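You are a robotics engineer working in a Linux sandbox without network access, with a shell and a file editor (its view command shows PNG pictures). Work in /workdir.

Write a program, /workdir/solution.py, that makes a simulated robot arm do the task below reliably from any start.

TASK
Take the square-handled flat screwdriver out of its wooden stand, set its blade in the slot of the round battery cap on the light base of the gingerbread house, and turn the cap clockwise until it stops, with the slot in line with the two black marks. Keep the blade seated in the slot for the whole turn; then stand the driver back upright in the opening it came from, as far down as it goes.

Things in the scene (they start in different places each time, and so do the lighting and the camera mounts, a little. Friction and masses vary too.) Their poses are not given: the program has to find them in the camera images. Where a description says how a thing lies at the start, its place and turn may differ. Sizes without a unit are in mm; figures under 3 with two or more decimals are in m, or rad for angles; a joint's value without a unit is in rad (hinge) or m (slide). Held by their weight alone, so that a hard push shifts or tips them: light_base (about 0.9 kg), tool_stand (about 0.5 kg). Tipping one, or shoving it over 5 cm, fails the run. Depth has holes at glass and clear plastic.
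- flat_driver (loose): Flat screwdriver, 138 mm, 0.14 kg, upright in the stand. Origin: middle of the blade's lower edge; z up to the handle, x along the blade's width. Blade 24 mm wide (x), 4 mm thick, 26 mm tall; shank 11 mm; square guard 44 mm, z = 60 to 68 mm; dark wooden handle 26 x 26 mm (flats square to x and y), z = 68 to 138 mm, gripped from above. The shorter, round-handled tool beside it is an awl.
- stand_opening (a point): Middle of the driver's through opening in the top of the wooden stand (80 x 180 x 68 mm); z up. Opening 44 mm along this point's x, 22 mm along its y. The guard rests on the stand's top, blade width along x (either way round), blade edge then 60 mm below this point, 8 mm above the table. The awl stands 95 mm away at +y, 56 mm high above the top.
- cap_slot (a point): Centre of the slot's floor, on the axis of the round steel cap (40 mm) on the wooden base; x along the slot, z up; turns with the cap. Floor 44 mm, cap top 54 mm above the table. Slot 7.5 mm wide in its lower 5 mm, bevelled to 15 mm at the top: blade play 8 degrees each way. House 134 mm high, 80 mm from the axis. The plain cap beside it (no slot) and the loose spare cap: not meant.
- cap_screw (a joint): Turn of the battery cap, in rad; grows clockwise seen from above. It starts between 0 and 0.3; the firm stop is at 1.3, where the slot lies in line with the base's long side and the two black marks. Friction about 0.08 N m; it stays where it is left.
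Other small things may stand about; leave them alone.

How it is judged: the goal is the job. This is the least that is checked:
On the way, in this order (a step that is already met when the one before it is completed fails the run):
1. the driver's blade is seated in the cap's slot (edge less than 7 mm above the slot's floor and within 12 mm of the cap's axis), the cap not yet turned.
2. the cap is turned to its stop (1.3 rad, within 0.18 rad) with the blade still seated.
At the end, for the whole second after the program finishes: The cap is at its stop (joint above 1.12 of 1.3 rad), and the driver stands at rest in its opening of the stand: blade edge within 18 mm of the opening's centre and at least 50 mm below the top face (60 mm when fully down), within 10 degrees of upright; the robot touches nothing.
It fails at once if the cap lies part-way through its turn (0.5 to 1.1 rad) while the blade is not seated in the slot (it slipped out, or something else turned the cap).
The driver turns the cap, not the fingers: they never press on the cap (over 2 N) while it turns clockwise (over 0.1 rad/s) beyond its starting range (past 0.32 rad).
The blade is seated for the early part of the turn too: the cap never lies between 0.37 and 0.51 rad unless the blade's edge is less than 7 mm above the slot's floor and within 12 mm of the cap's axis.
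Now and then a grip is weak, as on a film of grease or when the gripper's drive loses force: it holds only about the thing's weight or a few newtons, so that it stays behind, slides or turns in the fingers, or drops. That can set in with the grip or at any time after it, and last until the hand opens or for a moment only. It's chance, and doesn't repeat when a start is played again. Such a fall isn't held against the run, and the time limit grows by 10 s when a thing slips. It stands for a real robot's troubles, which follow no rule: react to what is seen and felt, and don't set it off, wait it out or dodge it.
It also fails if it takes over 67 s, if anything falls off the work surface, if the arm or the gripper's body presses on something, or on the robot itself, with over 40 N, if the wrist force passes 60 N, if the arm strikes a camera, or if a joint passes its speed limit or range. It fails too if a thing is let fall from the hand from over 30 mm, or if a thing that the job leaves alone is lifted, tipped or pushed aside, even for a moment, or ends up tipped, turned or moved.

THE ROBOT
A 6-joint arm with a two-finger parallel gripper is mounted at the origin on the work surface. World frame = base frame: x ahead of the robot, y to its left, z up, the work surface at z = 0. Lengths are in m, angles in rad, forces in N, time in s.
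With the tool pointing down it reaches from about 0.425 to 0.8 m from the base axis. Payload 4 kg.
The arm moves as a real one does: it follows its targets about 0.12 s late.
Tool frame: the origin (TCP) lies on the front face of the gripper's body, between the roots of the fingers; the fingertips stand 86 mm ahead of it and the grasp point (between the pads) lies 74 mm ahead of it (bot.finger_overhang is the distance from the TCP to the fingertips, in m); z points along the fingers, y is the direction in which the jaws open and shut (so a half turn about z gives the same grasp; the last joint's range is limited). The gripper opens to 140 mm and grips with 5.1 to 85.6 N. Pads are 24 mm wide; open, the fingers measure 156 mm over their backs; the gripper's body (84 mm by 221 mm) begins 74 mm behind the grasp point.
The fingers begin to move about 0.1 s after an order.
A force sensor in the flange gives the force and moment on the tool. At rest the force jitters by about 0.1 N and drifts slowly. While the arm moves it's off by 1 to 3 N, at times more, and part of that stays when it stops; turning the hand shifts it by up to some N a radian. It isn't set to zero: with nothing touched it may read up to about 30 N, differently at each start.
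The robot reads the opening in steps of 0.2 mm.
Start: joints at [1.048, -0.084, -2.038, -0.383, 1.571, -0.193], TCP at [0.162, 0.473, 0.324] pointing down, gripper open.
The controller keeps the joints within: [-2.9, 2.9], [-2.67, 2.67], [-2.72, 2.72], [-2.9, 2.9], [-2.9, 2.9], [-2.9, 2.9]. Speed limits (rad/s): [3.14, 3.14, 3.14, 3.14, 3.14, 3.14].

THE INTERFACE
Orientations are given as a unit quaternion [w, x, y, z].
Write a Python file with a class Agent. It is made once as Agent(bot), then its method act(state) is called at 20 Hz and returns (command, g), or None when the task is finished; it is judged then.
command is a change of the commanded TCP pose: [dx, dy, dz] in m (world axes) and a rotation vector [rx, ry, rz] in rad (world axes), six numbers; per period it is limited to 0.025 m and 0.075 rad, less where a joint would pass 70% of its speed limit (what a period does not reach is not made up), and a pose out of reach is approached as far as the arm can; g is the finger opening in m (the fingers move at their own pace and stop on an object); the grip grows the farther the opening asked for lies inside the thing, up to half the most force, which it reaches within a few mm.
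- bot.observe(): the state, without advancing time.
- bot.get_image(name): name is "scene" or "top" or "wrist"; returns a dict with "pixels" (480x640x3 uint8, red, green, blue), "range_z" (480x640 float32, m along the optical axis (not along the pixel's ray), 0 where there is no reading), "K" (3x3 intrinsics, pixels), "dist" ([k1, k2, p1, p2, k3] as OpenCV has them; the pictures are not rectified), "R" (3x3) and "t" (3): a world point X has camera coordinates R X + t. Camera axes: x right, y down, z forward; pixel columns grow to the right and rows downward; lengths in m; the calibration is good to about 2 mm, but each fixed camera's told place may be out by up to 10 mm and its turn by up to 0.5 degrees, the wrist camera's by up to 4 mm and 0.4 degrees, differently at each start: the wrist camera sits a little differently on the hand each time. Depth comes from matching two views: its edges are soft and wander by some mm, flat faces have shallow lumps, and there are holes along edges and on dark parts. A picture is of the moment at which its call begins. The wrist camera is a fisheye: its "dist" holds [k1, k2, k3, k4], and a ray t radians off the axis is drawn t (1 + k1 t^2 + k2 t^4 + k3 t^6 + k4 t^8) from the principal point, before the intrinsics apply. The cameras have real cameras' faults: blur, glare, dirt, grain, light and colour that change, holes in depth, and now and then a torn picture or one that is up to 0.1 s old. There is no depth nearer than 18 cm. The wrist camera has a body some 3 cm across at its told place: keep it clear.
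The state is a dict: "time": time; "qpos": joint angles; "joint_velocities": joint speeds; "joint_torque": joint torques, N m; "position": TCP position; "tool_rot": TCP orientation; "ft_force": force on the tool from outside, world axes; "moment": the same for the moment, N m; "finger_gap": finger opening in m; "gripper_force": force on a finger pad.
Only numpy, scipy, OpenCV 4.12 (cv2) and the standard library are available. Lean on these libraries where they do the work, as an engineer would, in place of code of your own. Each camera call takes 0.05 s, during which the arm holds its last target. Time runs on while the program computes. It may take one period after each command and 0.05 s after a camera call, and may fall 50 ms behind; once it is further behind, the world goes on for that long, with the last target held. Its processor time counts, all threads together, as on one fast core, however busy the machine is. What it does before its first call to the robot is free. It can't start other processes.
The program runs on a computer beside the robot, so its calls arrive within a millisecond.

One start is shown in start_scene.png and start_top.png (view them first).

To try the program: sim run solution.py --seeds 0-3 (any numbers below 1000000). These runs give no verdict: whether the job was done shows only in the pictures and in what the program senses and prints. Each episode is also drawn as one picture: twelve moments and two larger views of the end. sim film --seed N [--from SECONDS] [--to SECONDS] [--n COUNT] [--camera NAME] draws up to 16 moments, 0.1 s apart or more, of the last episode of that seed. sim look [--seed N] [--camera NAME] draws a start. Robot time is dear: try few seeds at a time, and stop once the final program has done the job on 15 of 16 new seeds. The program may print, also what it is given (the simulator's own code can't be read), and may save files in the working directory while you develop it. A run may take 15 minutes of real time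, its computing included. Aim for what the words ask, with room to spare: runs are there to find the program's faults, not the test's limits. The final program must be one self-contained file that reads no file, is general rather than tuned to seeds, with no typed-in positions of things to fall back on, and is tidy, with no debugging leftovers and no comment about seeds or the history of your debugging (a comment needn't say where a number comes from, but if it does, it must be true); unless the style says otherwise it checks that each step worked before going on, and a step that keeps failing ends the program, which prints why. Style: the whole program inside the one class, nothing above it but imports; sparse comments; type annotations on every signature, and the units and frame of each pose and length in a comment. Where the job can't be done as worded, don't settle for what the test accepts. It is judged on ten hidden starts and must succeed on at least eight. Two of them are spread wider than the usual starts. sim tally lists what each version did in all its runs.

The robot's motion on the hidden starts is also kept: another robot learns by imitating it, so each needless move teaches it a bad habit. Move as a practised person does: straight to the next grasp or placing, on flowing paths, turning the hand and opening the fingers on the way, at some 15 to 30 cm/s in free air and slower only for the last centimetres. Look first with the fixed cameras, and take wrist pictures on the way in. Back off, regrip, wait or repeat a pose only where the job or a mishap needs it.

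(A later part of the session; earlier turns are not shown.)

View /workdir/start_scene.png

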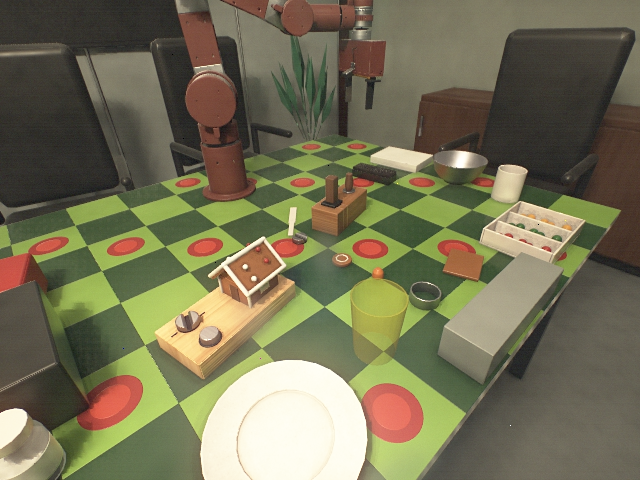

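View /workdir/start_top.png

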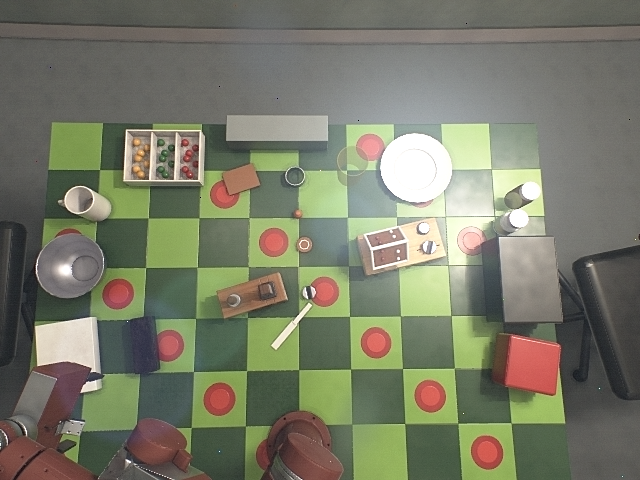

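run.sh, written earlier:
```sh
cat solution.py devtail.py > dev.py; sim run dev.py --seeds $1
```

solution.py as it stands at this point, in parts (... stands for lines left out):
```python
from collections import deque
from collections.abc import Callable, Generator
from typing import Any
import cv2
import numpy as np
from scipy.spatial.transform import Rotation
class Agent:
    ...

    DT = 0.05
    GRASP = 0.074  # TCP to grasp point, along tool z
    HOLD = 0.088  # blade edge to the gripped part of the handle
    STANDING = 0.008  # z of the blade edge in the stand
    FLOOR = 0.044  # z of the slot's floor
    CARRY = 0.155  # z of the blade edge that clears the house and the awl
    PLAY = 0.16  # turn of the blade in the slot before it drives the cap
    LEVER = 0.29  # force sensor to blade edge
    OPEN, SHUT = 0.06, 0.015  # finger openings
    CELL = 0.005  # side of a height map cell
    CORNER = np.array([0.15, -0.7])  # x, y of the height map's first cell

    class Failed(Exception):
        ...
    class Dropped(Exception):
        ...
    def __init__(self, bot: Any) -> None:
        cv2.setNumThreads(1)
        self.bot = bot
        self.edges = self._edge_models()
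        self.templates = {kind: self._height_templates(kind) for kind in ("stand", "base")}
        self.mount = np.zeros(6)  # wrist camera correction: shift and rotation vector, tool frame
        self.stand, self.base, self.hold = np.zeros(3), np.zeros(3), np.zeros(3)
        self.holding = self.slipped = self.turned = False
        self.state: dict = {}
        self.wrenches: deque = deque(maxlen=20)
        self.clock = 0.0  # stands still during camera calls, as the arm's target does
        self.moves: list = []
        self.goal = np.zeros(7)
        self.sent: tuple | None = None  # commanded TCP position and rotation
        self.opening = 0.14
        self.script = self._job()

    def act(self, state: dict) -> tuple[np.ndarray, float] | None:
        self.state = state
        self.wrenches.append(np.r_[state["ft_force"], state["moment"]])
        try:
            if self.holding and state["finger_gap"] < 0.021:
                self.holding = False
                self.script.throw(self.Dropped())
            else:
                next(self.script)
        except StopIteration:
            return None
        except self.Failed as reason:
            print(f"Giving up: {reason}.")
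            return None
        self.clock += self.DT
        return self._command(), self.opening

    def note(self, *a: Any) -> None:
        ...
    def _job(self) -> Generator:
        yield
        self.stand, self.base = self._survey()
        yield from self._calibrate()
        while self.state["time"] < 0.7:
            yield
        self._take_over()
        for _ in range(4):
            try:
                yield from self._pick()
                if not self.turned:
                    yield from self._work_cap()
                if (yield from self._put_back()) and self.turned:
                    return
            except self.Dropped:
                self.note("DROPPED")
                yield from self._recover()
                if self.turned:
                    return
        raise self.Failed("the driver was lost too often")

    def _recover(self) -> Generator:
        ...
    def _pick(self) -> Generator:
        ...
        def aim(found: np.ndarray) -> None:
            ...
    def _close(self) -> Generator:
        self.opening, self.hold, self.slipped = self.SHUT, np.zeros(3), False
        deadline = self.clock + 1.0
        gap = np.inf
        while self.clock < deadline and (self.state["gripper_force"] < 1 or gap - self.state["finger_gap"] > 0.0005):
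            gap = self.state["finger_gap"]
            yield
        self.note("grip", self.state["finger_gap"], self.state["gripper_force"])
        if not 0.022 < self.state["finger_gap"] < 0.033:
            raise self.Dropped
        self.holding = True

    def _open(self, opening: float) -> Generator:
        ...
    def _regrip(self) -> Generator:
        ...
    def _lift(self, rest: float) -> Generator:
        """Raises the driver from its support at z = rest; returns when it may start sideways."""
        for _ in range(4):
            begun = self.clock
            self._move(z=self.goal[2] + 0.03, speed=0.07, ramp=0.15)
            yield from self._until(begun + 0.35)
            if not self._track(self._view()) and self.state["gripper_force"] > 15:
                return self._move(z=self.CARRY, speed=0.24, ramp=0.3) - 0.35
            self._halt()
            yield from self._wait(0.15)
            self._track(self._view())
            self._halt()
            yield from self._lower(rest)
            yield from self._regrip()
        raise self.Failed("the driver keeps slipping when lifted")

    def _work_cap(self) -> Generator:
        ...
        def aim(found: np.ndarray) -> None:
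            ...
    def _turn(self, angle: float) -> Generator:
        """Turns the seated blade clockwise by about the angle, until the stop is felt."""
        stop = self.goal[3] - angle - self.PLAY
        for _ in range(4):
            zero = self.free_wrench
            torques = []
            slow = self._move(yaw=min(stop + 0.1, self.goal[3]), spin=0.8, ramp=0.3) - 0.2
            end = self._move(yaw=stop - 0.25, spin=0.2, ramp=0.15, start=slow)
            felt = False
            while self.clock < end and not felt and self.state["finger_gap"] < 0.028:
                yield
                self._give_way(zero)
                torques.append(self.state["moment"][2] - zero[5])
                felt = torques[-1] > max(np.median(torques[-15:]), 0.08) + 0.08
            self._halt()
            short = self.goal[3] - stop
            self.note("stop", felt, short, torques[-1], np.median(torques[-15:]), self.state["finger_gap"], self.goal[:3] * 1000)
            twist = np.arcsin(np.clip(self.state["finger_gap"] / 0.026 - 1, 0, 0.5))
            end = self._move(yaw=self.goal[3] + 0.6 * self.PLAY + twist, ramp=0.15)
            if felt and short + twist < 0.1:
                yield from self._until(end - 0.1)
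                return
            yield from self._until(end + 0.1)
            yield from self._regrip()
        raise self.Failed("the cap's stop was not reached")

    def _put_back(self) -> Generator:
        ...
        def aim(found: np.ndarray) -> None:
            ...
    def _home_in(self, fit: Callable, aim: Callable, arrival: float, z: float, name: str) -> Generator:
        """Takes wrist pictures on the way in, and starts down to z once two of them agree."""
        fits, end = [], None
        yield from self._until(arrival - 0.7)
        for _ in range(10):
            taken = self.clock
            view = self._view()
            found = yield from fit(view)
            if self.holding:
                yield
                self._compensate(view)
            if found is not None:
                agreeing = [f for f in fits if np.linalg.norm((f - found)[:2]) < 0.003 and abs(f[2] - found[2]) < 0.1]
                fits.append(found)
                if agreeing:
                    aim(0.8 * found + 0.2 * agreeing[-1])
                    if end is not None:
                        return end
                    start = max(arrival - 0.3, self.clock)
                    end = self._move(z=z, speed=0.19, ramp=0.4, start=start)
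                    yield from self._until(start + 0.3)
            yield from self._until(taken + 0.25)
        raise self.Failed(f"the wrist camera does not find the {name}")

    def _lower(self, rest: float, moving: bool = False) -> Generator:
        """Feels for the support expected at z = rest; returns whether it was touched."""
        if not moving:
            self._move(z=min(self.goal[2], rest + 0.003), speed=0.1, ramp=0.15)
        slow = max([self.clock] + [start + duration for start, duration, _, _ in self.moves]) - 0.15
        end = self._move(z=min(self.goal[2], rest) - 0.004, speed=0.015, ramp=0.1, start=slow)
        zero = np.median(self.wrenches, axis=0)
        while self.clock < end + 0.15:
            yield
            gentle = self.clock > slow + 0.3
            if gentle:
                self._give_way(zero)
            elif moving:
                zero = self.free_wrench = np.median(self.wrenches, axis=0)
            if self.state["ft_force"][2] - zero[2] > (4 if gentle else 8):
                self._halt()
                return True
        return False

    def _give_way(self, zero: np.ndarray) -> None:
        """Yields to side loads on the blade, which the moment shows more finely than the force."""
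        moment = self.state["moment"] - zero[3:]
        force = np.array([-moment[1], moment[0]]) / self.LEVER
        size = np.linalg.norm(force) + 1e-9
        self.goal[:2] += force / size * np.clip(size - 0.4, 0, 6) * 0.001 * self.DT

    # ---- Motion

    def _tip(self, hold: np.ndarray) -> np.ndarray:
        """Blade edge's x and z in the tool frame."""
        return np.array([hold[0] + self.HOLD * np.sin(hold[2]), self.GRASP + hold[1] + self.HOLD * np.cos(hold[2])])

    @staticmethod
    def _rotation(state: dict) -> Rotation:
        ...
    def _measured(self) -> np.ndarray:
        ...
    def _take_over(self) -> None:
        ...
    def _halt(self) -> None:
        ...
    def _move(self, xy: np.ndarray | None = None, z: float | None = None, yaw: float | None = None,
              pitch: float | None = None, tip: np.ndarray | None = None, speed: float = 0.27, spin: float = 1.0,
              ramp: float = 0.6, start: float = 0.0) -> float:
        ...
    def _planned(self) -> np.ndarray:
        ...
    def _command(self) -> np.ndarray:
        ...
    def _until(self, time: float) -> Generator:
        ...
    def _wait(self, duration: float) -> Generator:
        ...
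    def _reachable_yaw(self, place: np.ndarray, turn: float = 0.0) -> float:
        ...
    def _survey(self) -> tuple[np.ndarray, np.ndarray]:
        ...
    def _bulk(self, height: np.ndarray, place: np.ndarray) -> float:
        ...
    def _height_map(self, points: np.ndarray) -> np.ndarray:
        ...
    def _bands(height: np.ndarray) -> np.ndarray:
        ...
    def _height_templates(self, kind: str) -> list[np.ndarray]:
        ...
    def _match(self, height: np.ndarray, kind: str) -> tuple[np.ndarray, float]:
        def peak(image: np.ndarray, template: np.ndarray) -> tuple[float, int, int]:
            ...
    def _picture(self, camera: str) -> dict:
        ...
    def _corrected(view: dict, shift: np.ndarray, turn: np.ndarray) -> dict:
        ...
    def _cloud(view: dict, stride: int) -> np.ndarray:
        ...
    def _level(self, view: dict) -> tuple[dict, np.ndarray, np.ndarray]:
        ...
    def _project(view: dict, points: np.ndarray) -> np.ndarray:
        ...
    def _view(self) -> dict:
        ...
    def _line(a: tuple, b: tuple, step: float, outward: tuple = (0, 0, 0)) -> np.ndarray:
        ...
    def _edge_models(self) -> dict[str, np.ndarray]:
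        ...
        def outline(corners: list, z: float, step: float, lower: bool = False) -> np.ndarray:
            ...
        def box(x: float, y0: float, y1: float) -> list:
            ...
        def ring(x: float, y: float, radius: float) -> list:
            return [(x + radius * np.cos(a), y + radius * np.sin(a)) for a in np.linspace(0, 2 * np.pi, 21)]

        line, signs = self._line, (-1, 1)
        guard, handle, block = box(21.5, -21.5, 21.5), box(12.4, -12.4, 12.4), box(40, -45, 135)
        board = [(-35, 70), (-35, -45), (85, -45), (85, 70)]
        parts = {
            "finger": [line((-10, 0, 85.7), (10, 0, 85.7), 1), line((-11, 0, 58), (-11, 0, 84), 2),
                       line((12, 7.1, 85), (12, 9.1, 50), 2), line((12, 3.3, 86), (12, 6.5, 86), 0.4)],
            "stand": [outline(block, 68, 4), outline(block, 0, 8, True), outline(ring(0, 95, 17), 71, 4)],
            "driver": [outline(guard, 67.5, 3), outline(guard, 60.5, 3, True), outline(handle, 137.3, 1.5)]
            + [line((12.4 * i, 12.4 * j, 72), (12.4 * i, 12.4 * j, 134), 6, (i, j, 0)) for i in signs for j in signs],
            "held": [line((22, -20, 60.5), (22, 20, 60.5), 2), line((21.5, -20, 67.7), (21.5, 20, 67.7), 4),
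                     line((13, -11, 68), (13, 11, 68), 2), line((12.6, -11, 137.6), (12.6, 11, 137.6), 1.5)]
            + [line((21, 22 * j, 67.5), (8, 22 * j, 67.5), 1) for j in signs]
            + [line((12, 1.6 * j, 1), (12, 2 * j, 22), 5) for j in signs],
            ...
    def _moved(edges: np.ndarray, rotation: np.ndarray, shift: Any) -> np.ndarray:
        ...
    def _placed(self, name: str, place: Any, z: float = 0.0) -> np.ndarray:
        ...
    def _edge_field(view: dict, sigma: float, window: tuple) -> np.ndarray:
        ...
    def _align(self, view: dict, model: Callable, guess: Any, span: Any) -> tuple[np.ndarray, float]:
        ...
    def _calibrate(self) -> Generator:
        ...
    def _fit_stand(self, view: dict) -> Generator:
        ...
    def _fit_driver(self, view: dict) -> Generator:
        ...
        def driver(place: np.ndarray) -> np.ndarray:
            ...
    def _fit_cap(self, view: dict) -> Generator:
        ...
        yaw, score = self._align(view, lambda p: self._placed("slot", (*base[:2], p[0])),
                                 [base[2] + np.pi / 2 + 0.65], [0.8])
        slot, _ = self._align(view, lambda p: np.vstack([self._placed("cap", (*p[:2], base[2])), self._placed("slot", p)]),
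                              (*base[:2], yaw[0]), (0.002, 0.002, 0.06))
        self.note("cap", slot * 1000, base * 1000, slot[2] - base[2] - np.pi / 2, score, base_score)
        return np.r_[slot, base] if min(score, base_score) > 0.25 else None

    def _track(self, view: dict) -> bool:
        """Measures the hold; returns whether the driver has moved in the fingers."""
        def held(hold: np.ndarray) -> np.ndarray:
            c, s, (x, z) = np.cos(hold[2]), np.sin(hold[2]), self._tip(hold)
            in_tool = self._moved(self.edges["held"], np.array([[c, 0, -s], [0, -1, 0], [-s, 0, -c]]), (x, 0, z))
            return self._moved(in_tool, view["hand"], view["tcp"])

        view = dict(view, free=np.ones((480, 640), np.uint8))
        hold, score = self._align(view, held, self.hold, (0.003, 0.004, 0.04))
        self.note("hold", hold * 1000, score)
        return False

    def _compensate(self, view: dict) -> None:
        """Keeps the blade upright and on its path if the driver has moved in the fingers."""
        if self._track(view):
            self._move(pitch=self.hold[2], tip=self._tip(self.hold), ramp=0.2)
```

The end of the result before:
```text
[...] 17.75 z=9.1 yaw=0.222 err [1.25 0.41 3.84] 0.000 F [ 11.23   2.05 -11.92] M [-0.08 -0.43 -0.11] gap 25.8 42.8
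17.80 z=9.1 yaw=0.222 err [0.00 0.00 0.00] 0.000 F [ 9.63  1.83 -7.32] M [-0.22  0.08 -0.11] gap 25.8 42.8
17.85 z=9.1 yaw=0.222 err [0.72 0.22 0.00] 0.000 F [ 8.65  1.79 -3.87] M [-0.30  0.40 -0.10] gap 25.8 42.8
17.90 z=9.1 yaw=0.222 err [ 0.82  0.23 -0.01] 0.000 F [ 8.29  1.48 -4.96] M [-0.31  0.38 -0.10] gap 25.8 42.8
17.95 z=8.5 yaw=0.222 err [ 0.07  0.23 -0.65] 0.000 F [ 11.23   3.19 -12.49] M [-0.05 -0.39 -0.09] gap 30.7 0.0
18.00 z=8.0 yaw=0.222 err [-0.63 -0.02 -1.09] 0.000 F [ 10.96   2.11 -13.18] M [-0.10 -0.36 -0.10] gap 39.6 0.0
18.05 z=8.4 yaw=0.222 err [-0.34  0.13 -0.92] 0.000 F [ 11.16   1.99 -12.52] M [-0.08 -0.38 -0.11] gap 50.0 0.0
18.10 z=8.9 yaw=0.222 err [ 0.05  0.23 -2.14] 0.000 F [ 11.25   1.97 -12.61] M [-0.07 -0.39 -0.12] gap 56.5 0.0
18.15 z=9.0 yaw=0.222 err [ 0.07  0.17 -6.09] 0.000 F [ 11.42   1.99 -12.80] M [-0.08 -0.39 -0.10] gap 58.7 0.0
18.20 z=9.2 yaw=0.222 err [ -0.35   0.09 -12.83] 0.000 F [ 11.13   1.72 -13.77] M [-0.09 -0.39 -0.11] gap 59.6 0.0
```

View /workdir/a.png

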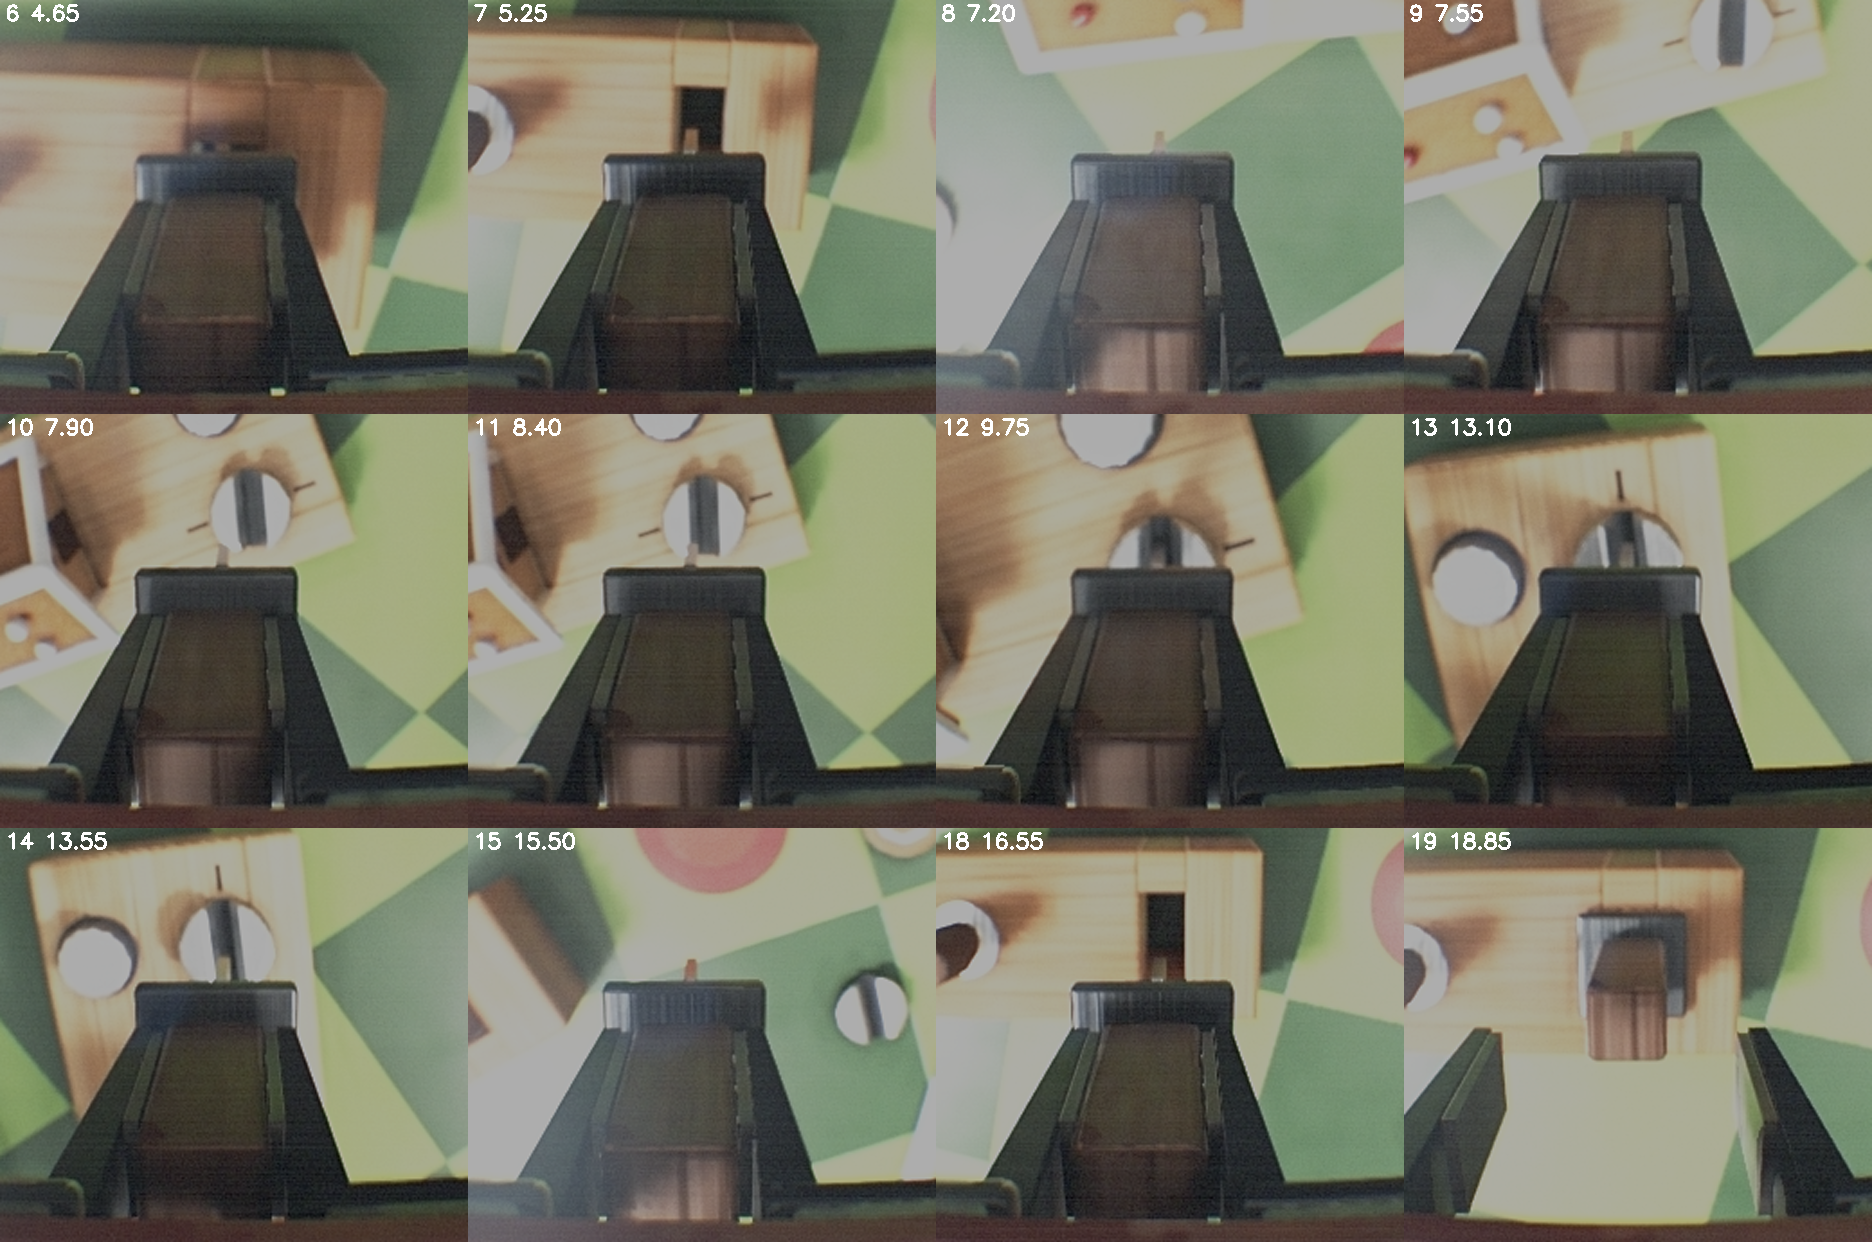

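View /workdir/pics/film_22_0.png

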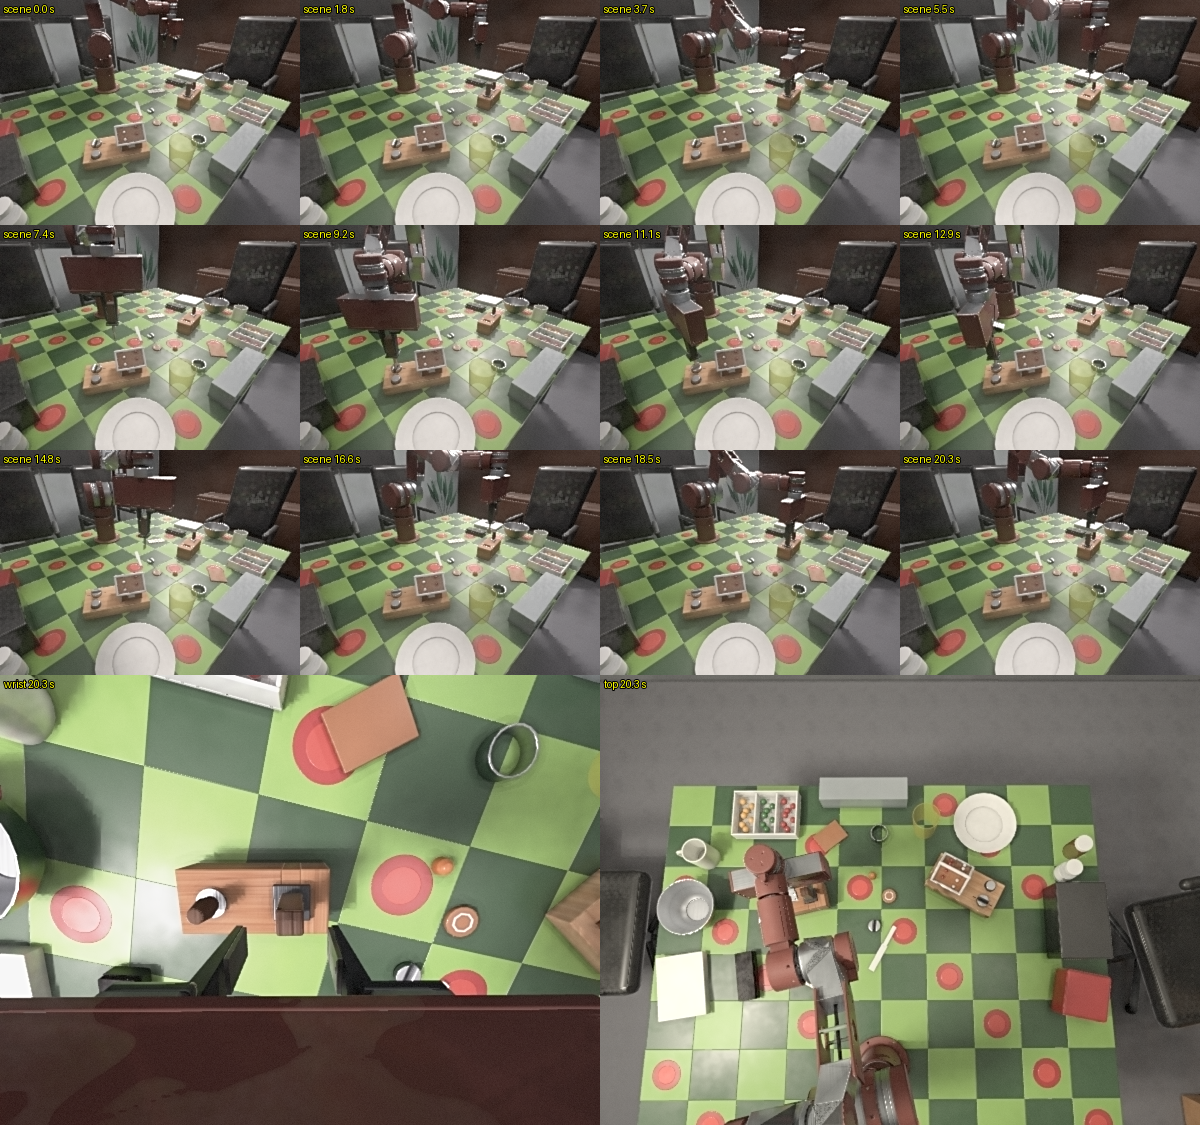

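```bash
cd /workdir; python3 - <<'E'
s=open('solution.py').read()
def rep(a,b):
    global s
    assert s.count(a)>=1,a
    s=s.replace(a,b)
i=s.index("    def _track(self"); j=s.index("    def _compensate")
s=s[:i]+'''    def _fit_hold(self, view: dict, hold: np.ndarray, free: list[int], span: tuple) -> tuple[np.ndarray, float]:
        """Fits the entries of the hold that are listed as free."""
        def held(values: np.ndarray) -> np.ndarray:
            hold[free] = values
            c, s, (x, z) = np.cos(hold[2]), np.sin(hold[2]), self._tip(hold)
            in_tool = self._moved(self.edges["held"], np.array([[c, 0, -s], [0, -1, 0], [-s, 0, -c]]), (x, 0, z))
            return self._moved(in_tool, view["hand"], view["tcp"])

        hold = hold.copy()
        hold[free], score = self._align(dict(view, free=np.ones((480, 640), np.uint8)), held, hold[free], span)
        return hold, score

    def _track(self, view: dict) -> bool:
        """Updates the hold; returns whether the driver has slid or tilted in the fingers."""
        same, score = self._fit_hold(view, self.hold, [1, 2], (0.001, 0.01))
        if score > 0.75 * self.grip_score:
            self.note("same", same * 1000, score)
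            return False
        hold, best = max((self._fit_hold(view, np.array([self.hold[0], dz, tilt]), [1, 2], (0.008, 0.1))
                          for dz in (0, 0.015, 0.03, 0.045) for tilt in (-0.2, 0, 0.2)), key=lambda fit: fit[1])
        self.note("hold", same * 1000, score, hold * 1000, best)
        if best < score + 0.08 or np.all(abs(hold - self.hold) < (1, 0.003, 0.04)):
            return False
        self.note("SLIP")
        self.hold, self.slipped = hold, True
        return True

'''+s[j:]
rep('''            + [line((12, 1.6 * j, 1), (12, 2 * j, 22), 5) for j in signs],''','''            + [line((12, 1.6 * j, 1), (12, 2 * j, 22), 7) for j in signs] + [line((12, -1.2, 0), (12, 1.2, 0), 0.6)],''')
rep('''        self.holding = True

''','''        self.holding = True
        self.hold, self.grip_score = self._fit_hold(self._view(), self.hold, [0], (0.006,))
        self.note("hold0", self.hold * 1000, self.grip_score)
        self._halt()

''')
rep('''        self.state: dict = {}
''','''        self.grip_score = 0.0
        self.state: dict = {}
        self.free_load = np.zeros(3)
''')
rep('''        self.wrenches: deque = deque(maxlen=20)
''','''        self.loads: deque = deque(maxlen=20)
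''')
rep('''        self.wrenches.append(np.r_[state["ft_force"], state["moment"]])
''','''        self.loads.append(self._load())
''')
i=s.index("    def _give_way"); j=s.index("    # ---- Motion")
s=s[:i]+'''    def _load(self) -> np.ndarray:
        """Upward force and, in the tool frame, in which most of its offset is fixed, the moment."""
        return np.r_[self.state["ft_force"][2], self._rotation(self.state).inv().apply(self.state["moment"])]

    def _give_way(self) -> None:
        """Yields to side loads on the blade, which the moment shows more finely than the force."""
        moment = self._rotation(self.state).apply((self.loads[-1] - self.free_load)[1:])
        force = np.array([-moment[1], moment[0]]) / self.LEVER
        size = np.linalg.norm(force) + 1e-9
        self.goal[:2] += force / size * np.clip(size - 0.5, 0, 5) * 0.0015 * self.DT

'''+s[j:]
rep("self.free_load = np.zeros(3)","self.free_load = np.zeros(4)")
rep('''        zero = np.median(self.wrenches, axis=0)
        while''','''        while''')
rep('''                self._give_way(zero)
            elif moving:
                zero = self.free_wrench = np.median(self.wrenches, axis=0)
            if self.state["ft_force"][2] - zero[2] >''','''                self._give_way()
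            elif moving:
                self.free_load = np.median(self.loads, axis=0)
            if self.loads[-1][0] - self.free_load[0] >''')
rep('''            zero = self.free_wrench
''','')
rep('''                self._give_way(zero)
                torques.append(self.state["moment"][2] - zero[5])''','''                self._give_way()
                torques.append(self.free_load[3] - self.loads[-1][3])''')
rep('''        for _ in range(4):
            begun = self.clock
''','''        for _ in range(4):
            begun = self.clock
''')
rep("        self.holding = True\n","        self.holding = True\n")
rep('''        self.opening, self.hold, self.slipped = self.SHUT, np.zeros(3), False
''','''        self.opening, self.hold, self.slipped = self.SHUT, np.zeros(3), False
        self.free_load = self.loads[-1]
''')
rep("PLAY = 0.16","PLAY = 0.19")
rep("0.6 * self.PLAY","0.5 * self.PLAY")
rep("min(stop + 0.1, self.goal[3])","min(stop + 0.08, self.goal[3])")
rep("speed=0.015, ramp=0.1","speed=0.018, ramp=0.1")
rep('''if np.linalg.norm((f - found)[:2]) < 0.003 and abs(f[2] - found[2]) < 0.1]
                fits.append(found)
                if agreeing:
                    aim(0.8 * found + 0.2 * agreeing[-1])''','''if np.linalg.norm((f - found)[:2]) < 0.003
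                            and (end is None or abs(f[2] - found[2]) < 0.1)]
                fits.append(found)
                if agreeing:
                    aim(found)''')
open('solution.py','w').write(s)
E
bash run.sh 2-5 | grep -v "survey\|mount"
```

```text
seed 2: ran (20.72 s, 0.07 s of it while the program computed)
  peaks (forces smoothed over 0.04 s; joint_speed as a share of its limit): {'wrist_N': 5.8, 'joint_speed': 0.48}
  printed:
    2.27 #3 driver [ 504.4  292.7 -436.4] [ 505.2  291.8 -476.1] 0.5157 0.4181
    2.62 #4 driver [ 507.5  293.9 -480.5] [ 507.1  293.  -461.3] 0.4727 0.4375
    2.98 #5 driver [ 509.   294.5 -495.1] [ 508.8  293.2 -450.9] 0.4666 0.4873
    3.48 #6 driver [ 509.   294.4 -497.4] [ 508.2  293.3 -456.2] 0.4800 0.4682
    4.42 #6 grip 0.0258 42.6139
    4.47 #7 hold0 [-0.596  0.     0.   ] 0.3363
    4.92 #8 same [ -0.6   0.3 -19.6] 0.3866
    5.53 #9 same [-0.596 -1.    -9.589] 0.5233
    8.93 #10 cap [ 554.4 -299.9 2229.5] [ 554.4 -299.9 -426.5] 1.0851 0.6757 0.6141
    8.97 #10 same [ -0.6  -1.  -14.2] 0.4527
    9.22 #11 cap [ 555.1 -299.6 2223. ] [ 555.1 -300.  -426.4] 1.0786 0.6617 0.6101
    9.28 #11 same [-0.596 -0.343 -7.333] 0.5264
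    9.72 #12 cap [ 555.8 -298.9 2237.6] [ 555.8 -299.3 -432.7] 1.0995 0.7624 0.6372
    9.78 #12 same [ -0.6  -1.  -12.3] 0.5292
    10.93 #13 same [ -0.6  -1.3 -16.8] 0.4520
    10.93 #13 seat True [ 556.1 -298.8   44.8] [ 555.8 -298.9 2237.6]
    13.22 #13 stop True -0.0190 0.2404 0.1271 0.0258 [ 555.2 -299.6   44.9]
    13.82 #14 same [-0.596 -1.327  4.553] 0.5106
    14.28 #15 same [-0.596 -1.34   5.422] 0.5427
    14.32 #15 cap [ 554.  -299.1 1143.1] [ 553.8 -298.5 -429.1] 0.0014 0.7136 0.5915
    16.32 #16 stand [ 511.5  293.6 -490.1] 0.3280
    16.43 #16 same [-0.596 -0.685 -9.578] 0.4298
    16.62 #17 stand [ 509.1  293.6 -461.1] 0.3366
    16.73 #17 same [-0.596 -0.343 -7.332] 0.4885
    17.12 #18 stand [ 508.5  294.1 -459.1] 0.4459
    17.23 #18 same [ -0.6  -0.7 -10.5] 0.4897
    18.23 #18 down True [509.7 294.5   9. ]
    19.43 #19 driver [ 511.2  294.2 -460.6] [ 508.2  294.4 -460.6] 0.4516 0.4028
    saved r7 t 19.425
seed 3: ran (15.85 s, 0.1 s of it while the program computed)
  peaks (forces smoothed over 0.04 s; joint_speed as a share of its limit): {'wrist_N': 16.35, 'joint_speed': 0.3}
  printed:
    3.50 #3 driver [ 431.  -207.4 -356. ] [ 432.6 -209.  -353.9] 0.4182 0.4955
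    3.85 #4 driver [ 430.7 -207.1 -378.3] [ 433.6 -208.3 -360.8] 0.3607 0.4822
    4.35 #5 driver [ 430.5 -207.1 -345. ] [ 433.3 -207.6 -346.6] 0.4582 0.4319
    5.30 #5 grip 0.0258 42.5898
    5.35 #6 hold0 [-0.95  0.    0.  ] 0.4570
    5.80 #7 same [-0.9 -0.3 21.7] 0.5718
    6.40 #8 same [-0.9 -1.  14.9] 0.6429
    7.95 #9 cap [ 534.2  220.1 2771.3] [534.4 220.1  77.5] 1.1230 0.6971 0.5933
    8.00 #9 same [-0.9  3.1 15. ] 0.5438
    8.30 #10 cap [ 533.7  220.4 2783.1] [534.  220.   77.2] 1.1350 0.6794 0.6424
    8.35 #10 same [-0.9  3.1 12.7] 0.5588
    8.80 #11 cap [ 533.6  220.4 2755.3] [533.6 219.7  71. ] 1.1135 0.7576 0.7013
    8.85 #11 same [-0.9  3.1 10.4] 0.5608
    9.75 #12 same [-0.9  3.1 10.4] 0.5553
    9.75 #12 seat True [535.9 220.8  51.1] [ 533.6  220.4 2755.3]
    10.55 #13 cap [ 534.5  220.1 2762.2] [533.8 220.6  59. ] 1.1324 0.7712 0.7169
    10.60 #13 same [-0.9  3.1 10.4] 0.5491
    10.85 #14 cap [ 533.6  219.9 2783.8] [533.6 219.9  68.1] 1.1449 0.7738 0.7097
    10.90 #14 same [-0.9  3.1 12.7] 0.5632
    11.35 #15 cap [ 533.9  220.4 2762.1] [533.8 220.4  61.8] 1.1295 0.7832 0.7128
    11.40 #15 same [-0.9  3.1 10. ] 0.5638
    12.15 #16 same [-0.9  3.1 10.4] 0.5474
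    12.15 #16 seat True [535.  220.5  51.1] [ 533.9  220.4 2762.1]
    12.95 #17 cap [ 534.   220.6 2722.4] [534.  220.6  61.8] 1.0898 0.7745 0.7136
    13.00 #17 same [-0.9  3.1 10.4] 0.5501
    13.25 #18 cap [ 533.8  220.4 2740.2] [533.8 220.4  61.8] 1.1075 0.7801 0.7018
    13.30 #18 same [-0.9  3.1 10.4] 0.5650
    13.75 #19 cap [ 533.9  220.6 2744.5] [533.8 220.2  64.7] 1.1090 0.7819 0.7134
    13.80 #19 same [-0.9  3.1 10.4] 0.5442
    14.55 #20 same [-0.95   3.051  9.56 ] 0.5611
    14.55 #20 seat True [534.9 220.9  51.2] [ 533.9  220.6 2744.5]
    Giving up: the blade does not enter the slot.
    saved r5 t 14.5
seed 4: ran (20.55 s, 0.1 s of it while the program computed)
  peaks (forces smoothed over 0.04 s; joint_speed as a share of its limit): {'wrist_N': 11.42, 'joint_speed': 0.45}
  printed:
    2.65 #3 driver [ 518.7  109.  -403. ] [ 519.2  105.  -342. ] 0.5175 0.4943
    3.00 #4 driver [ 521.4  109.1 -394.9] [ 521.4  105.1 -335.5] 0.4932 0.4097
    3.50 #5 driver [ 522.9  107.3 -342. ] [ 522.3  103.9 -327.7] 0.4961 0.4335
    4.45 #5 grip 0.0258 42.7963
    4.50 #6 hold0 [-2.036  0.     0.   ] 0.4736
    4.95 #7 same [-2.   2.  17.4] 0.5344
    5.55 #8 same [-2.   2.4 19.7] 0.6797
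    9.10 #9 cap [ 489.6 -362.9 2186.1] [ 489.6 -362.9 -422.3] 1.0376 0.7141 0.6225
    9.15 #9 same [-2.   3.1 12.3] 0.5981
    9.40 #10 cap [ 489.9 -362.9 2188. ] [ 489.9 -363.1 -427.7] 1.0449 0.7355 0.6297
    9.45 #10 same [-2.   3.1 15. ] 0.6519
    9.90 #11 cap [ 490.6 -362.9 2191.4] [ 490.6 -362.9 -430.9] 1.0515 0.7442 0.6692
    9.95 #11 same [ -2.   -2.4 -24.2] 0.5190
    11.20 #12 same [-2.   1.6 14.3] 0.5592
    11.20 #12 seat True [ 492.  -363.9   44.8] [ 490.6 -362.9 2191.4]
    13.45 #12 stop True -0.0209 0.2565 0.1488 0.0258 [ 489.3 -364.7   44.9]
    14.05 #13 same [-2.  2. 22.] 0.5879
    14.50 #14 same [-2.   2.7 22. ] 0.6062
    14.55 #14 cap [ 489.2 -362.9 1085.9] [ 489.  -362.7 -427.3] -0.0575 0.6966 0.6406
    16.10 #15 stand [ 523.3  104.9 -355.5] 0.3949
    16.20 #15 same [-2.   2.7 24.3] 0.6234
    16.40 #16 stand [ 523.1  106.7 -344.7] 0.4428
    16.50 #16 same [-2.   3.1 10.4] 0.5407
    16.90 #17 stand [ 522.8  104.8 -329.2] 0.5170
    17.00 #17 same [-2.   3.1 12.7] 0.5751
    18.05 #17 down True [525.4 104.9   9. ]
    19.25 #18 driver [ 528.6  104.3 -318.7] [ 522.7  105.9 -338.6] 0.5446 0.4922
    saved r6 t 19.25
seed 5: ran (21.71 s, 0.11 s of it while the program computed)
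  peaks (forces smoothed over 0.04 s; joint_speed as a share of its limit): {'wrist_N': 14.0, 'joint_speed': 0.52}
  printed:
    3.51 #3 driver [ 464.6 -197.6 -457.2] [ 460.6 -198.2 -467.4] 0.4528 0.3949
    3.86 #4 driver [ 466.2 -198.4 -511.1] [ 461.7 -197.8 -476.3] 0.4195 0.4391
    4.36 #5 driver [ 465.7 -197.9 -485.7] [ 461.7 -196.6 -476.2] 0.5058 0.5120
    5.31 #5 grip 0.0258 42.7943
    5.36 #6 hold0 [-2.007  0.     0.   ] 0.3920
    5.81 #7 same [ -2.    0.6 -17.2] 0.4701
    6.41 #8 same [-2.  -1.4 14.5] 0.6050
    7.41 #9 cap [ 536.3   84.9 2344.8] [ 538.1   84.3 -227.6] 1.0017 0.5697 0.5007
    7.46 #9 same [-2.007  0.     2.677] 0.6220
    7.76 #10 cap [ 537.2   84.4 2418.3] [ 537.5   85.  -222.4] 1.0699 0.6778 0.5914
    7.81 #10 same [-2.007  0.     2.786] 0.6501
    8.26 #11 cap [ 537.2   84.6 2314.2] [ 536.7   84.4 -227.3] 0.9707 0.7621 0.6692
    8.31 #11 same [-2.007  0.358  0.416] 0.6413
    9.51 #12 same [ -2.    0.4 -17.2] 0.6672
    9.51 #12 seat True [539.   84.4  45. ] [ 537.2   84.6 2314.2]
    12.81 #12 stop False -0.2451 -0.1264 -0.1129 0.0258 [539.7  81.6  45.2]
    13.21 #12 regrip [-0.002  0.     0.   ]
    14.06 #12 grip 0.0258 42.7949
    14.11 #13 hold0 [0.321 0.    0.   ] 0.6018
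    15.16 #13 stop True -0.2394 0.1711 0.0031 0.0259 [539.6  81.6  45.8]
    15.76 #14 same [  0.3   3.1 -14.9] 0.6507
    16.21 #15 same [ 0.321  3.121 -3.997] 0.6354
    16.26 #15 cap [ 542.9   73.8 2343.1] [ 538.8   75.4 -326.4] 1.0988 0.0722 0.3936
    17.46 #16 stand [ 461.9 -197.5 -460.2] 0.5226
    17.56 #16 same [0.321 3.122 0.417] 0.6657
    17.76 #17 stand [ 461.9 -196.8 -465.4] 0.5403
    17.86 #17 same [0.321 2.373 2.258] 0.6184
    18.26 #18 stand [ 462.1 -196.8 -471.7] 0.5338
    18.36 #18 same [ 0.321  3.121 -3.996] 0.6015
    19.26 #18 down True [ 464.7 -197.6   11.7]
    20.41 #19 driver [ 465.8 -198.6 -478.3] [ 461.5 -196.9 -470.6] 0.5321 0.5172
    saved r8 t 20.4083
seed 2 drawn, picture: /workdir/pics/film_26_2.png
seed 3 drawn, picture: /workdir/pics/film_26_3.png
seed 4 drawn, picture: /workdir/pics/film_26_4.png
seed 5 drawn, picture: /workdir/pics/film_26_5.png
4 run
```

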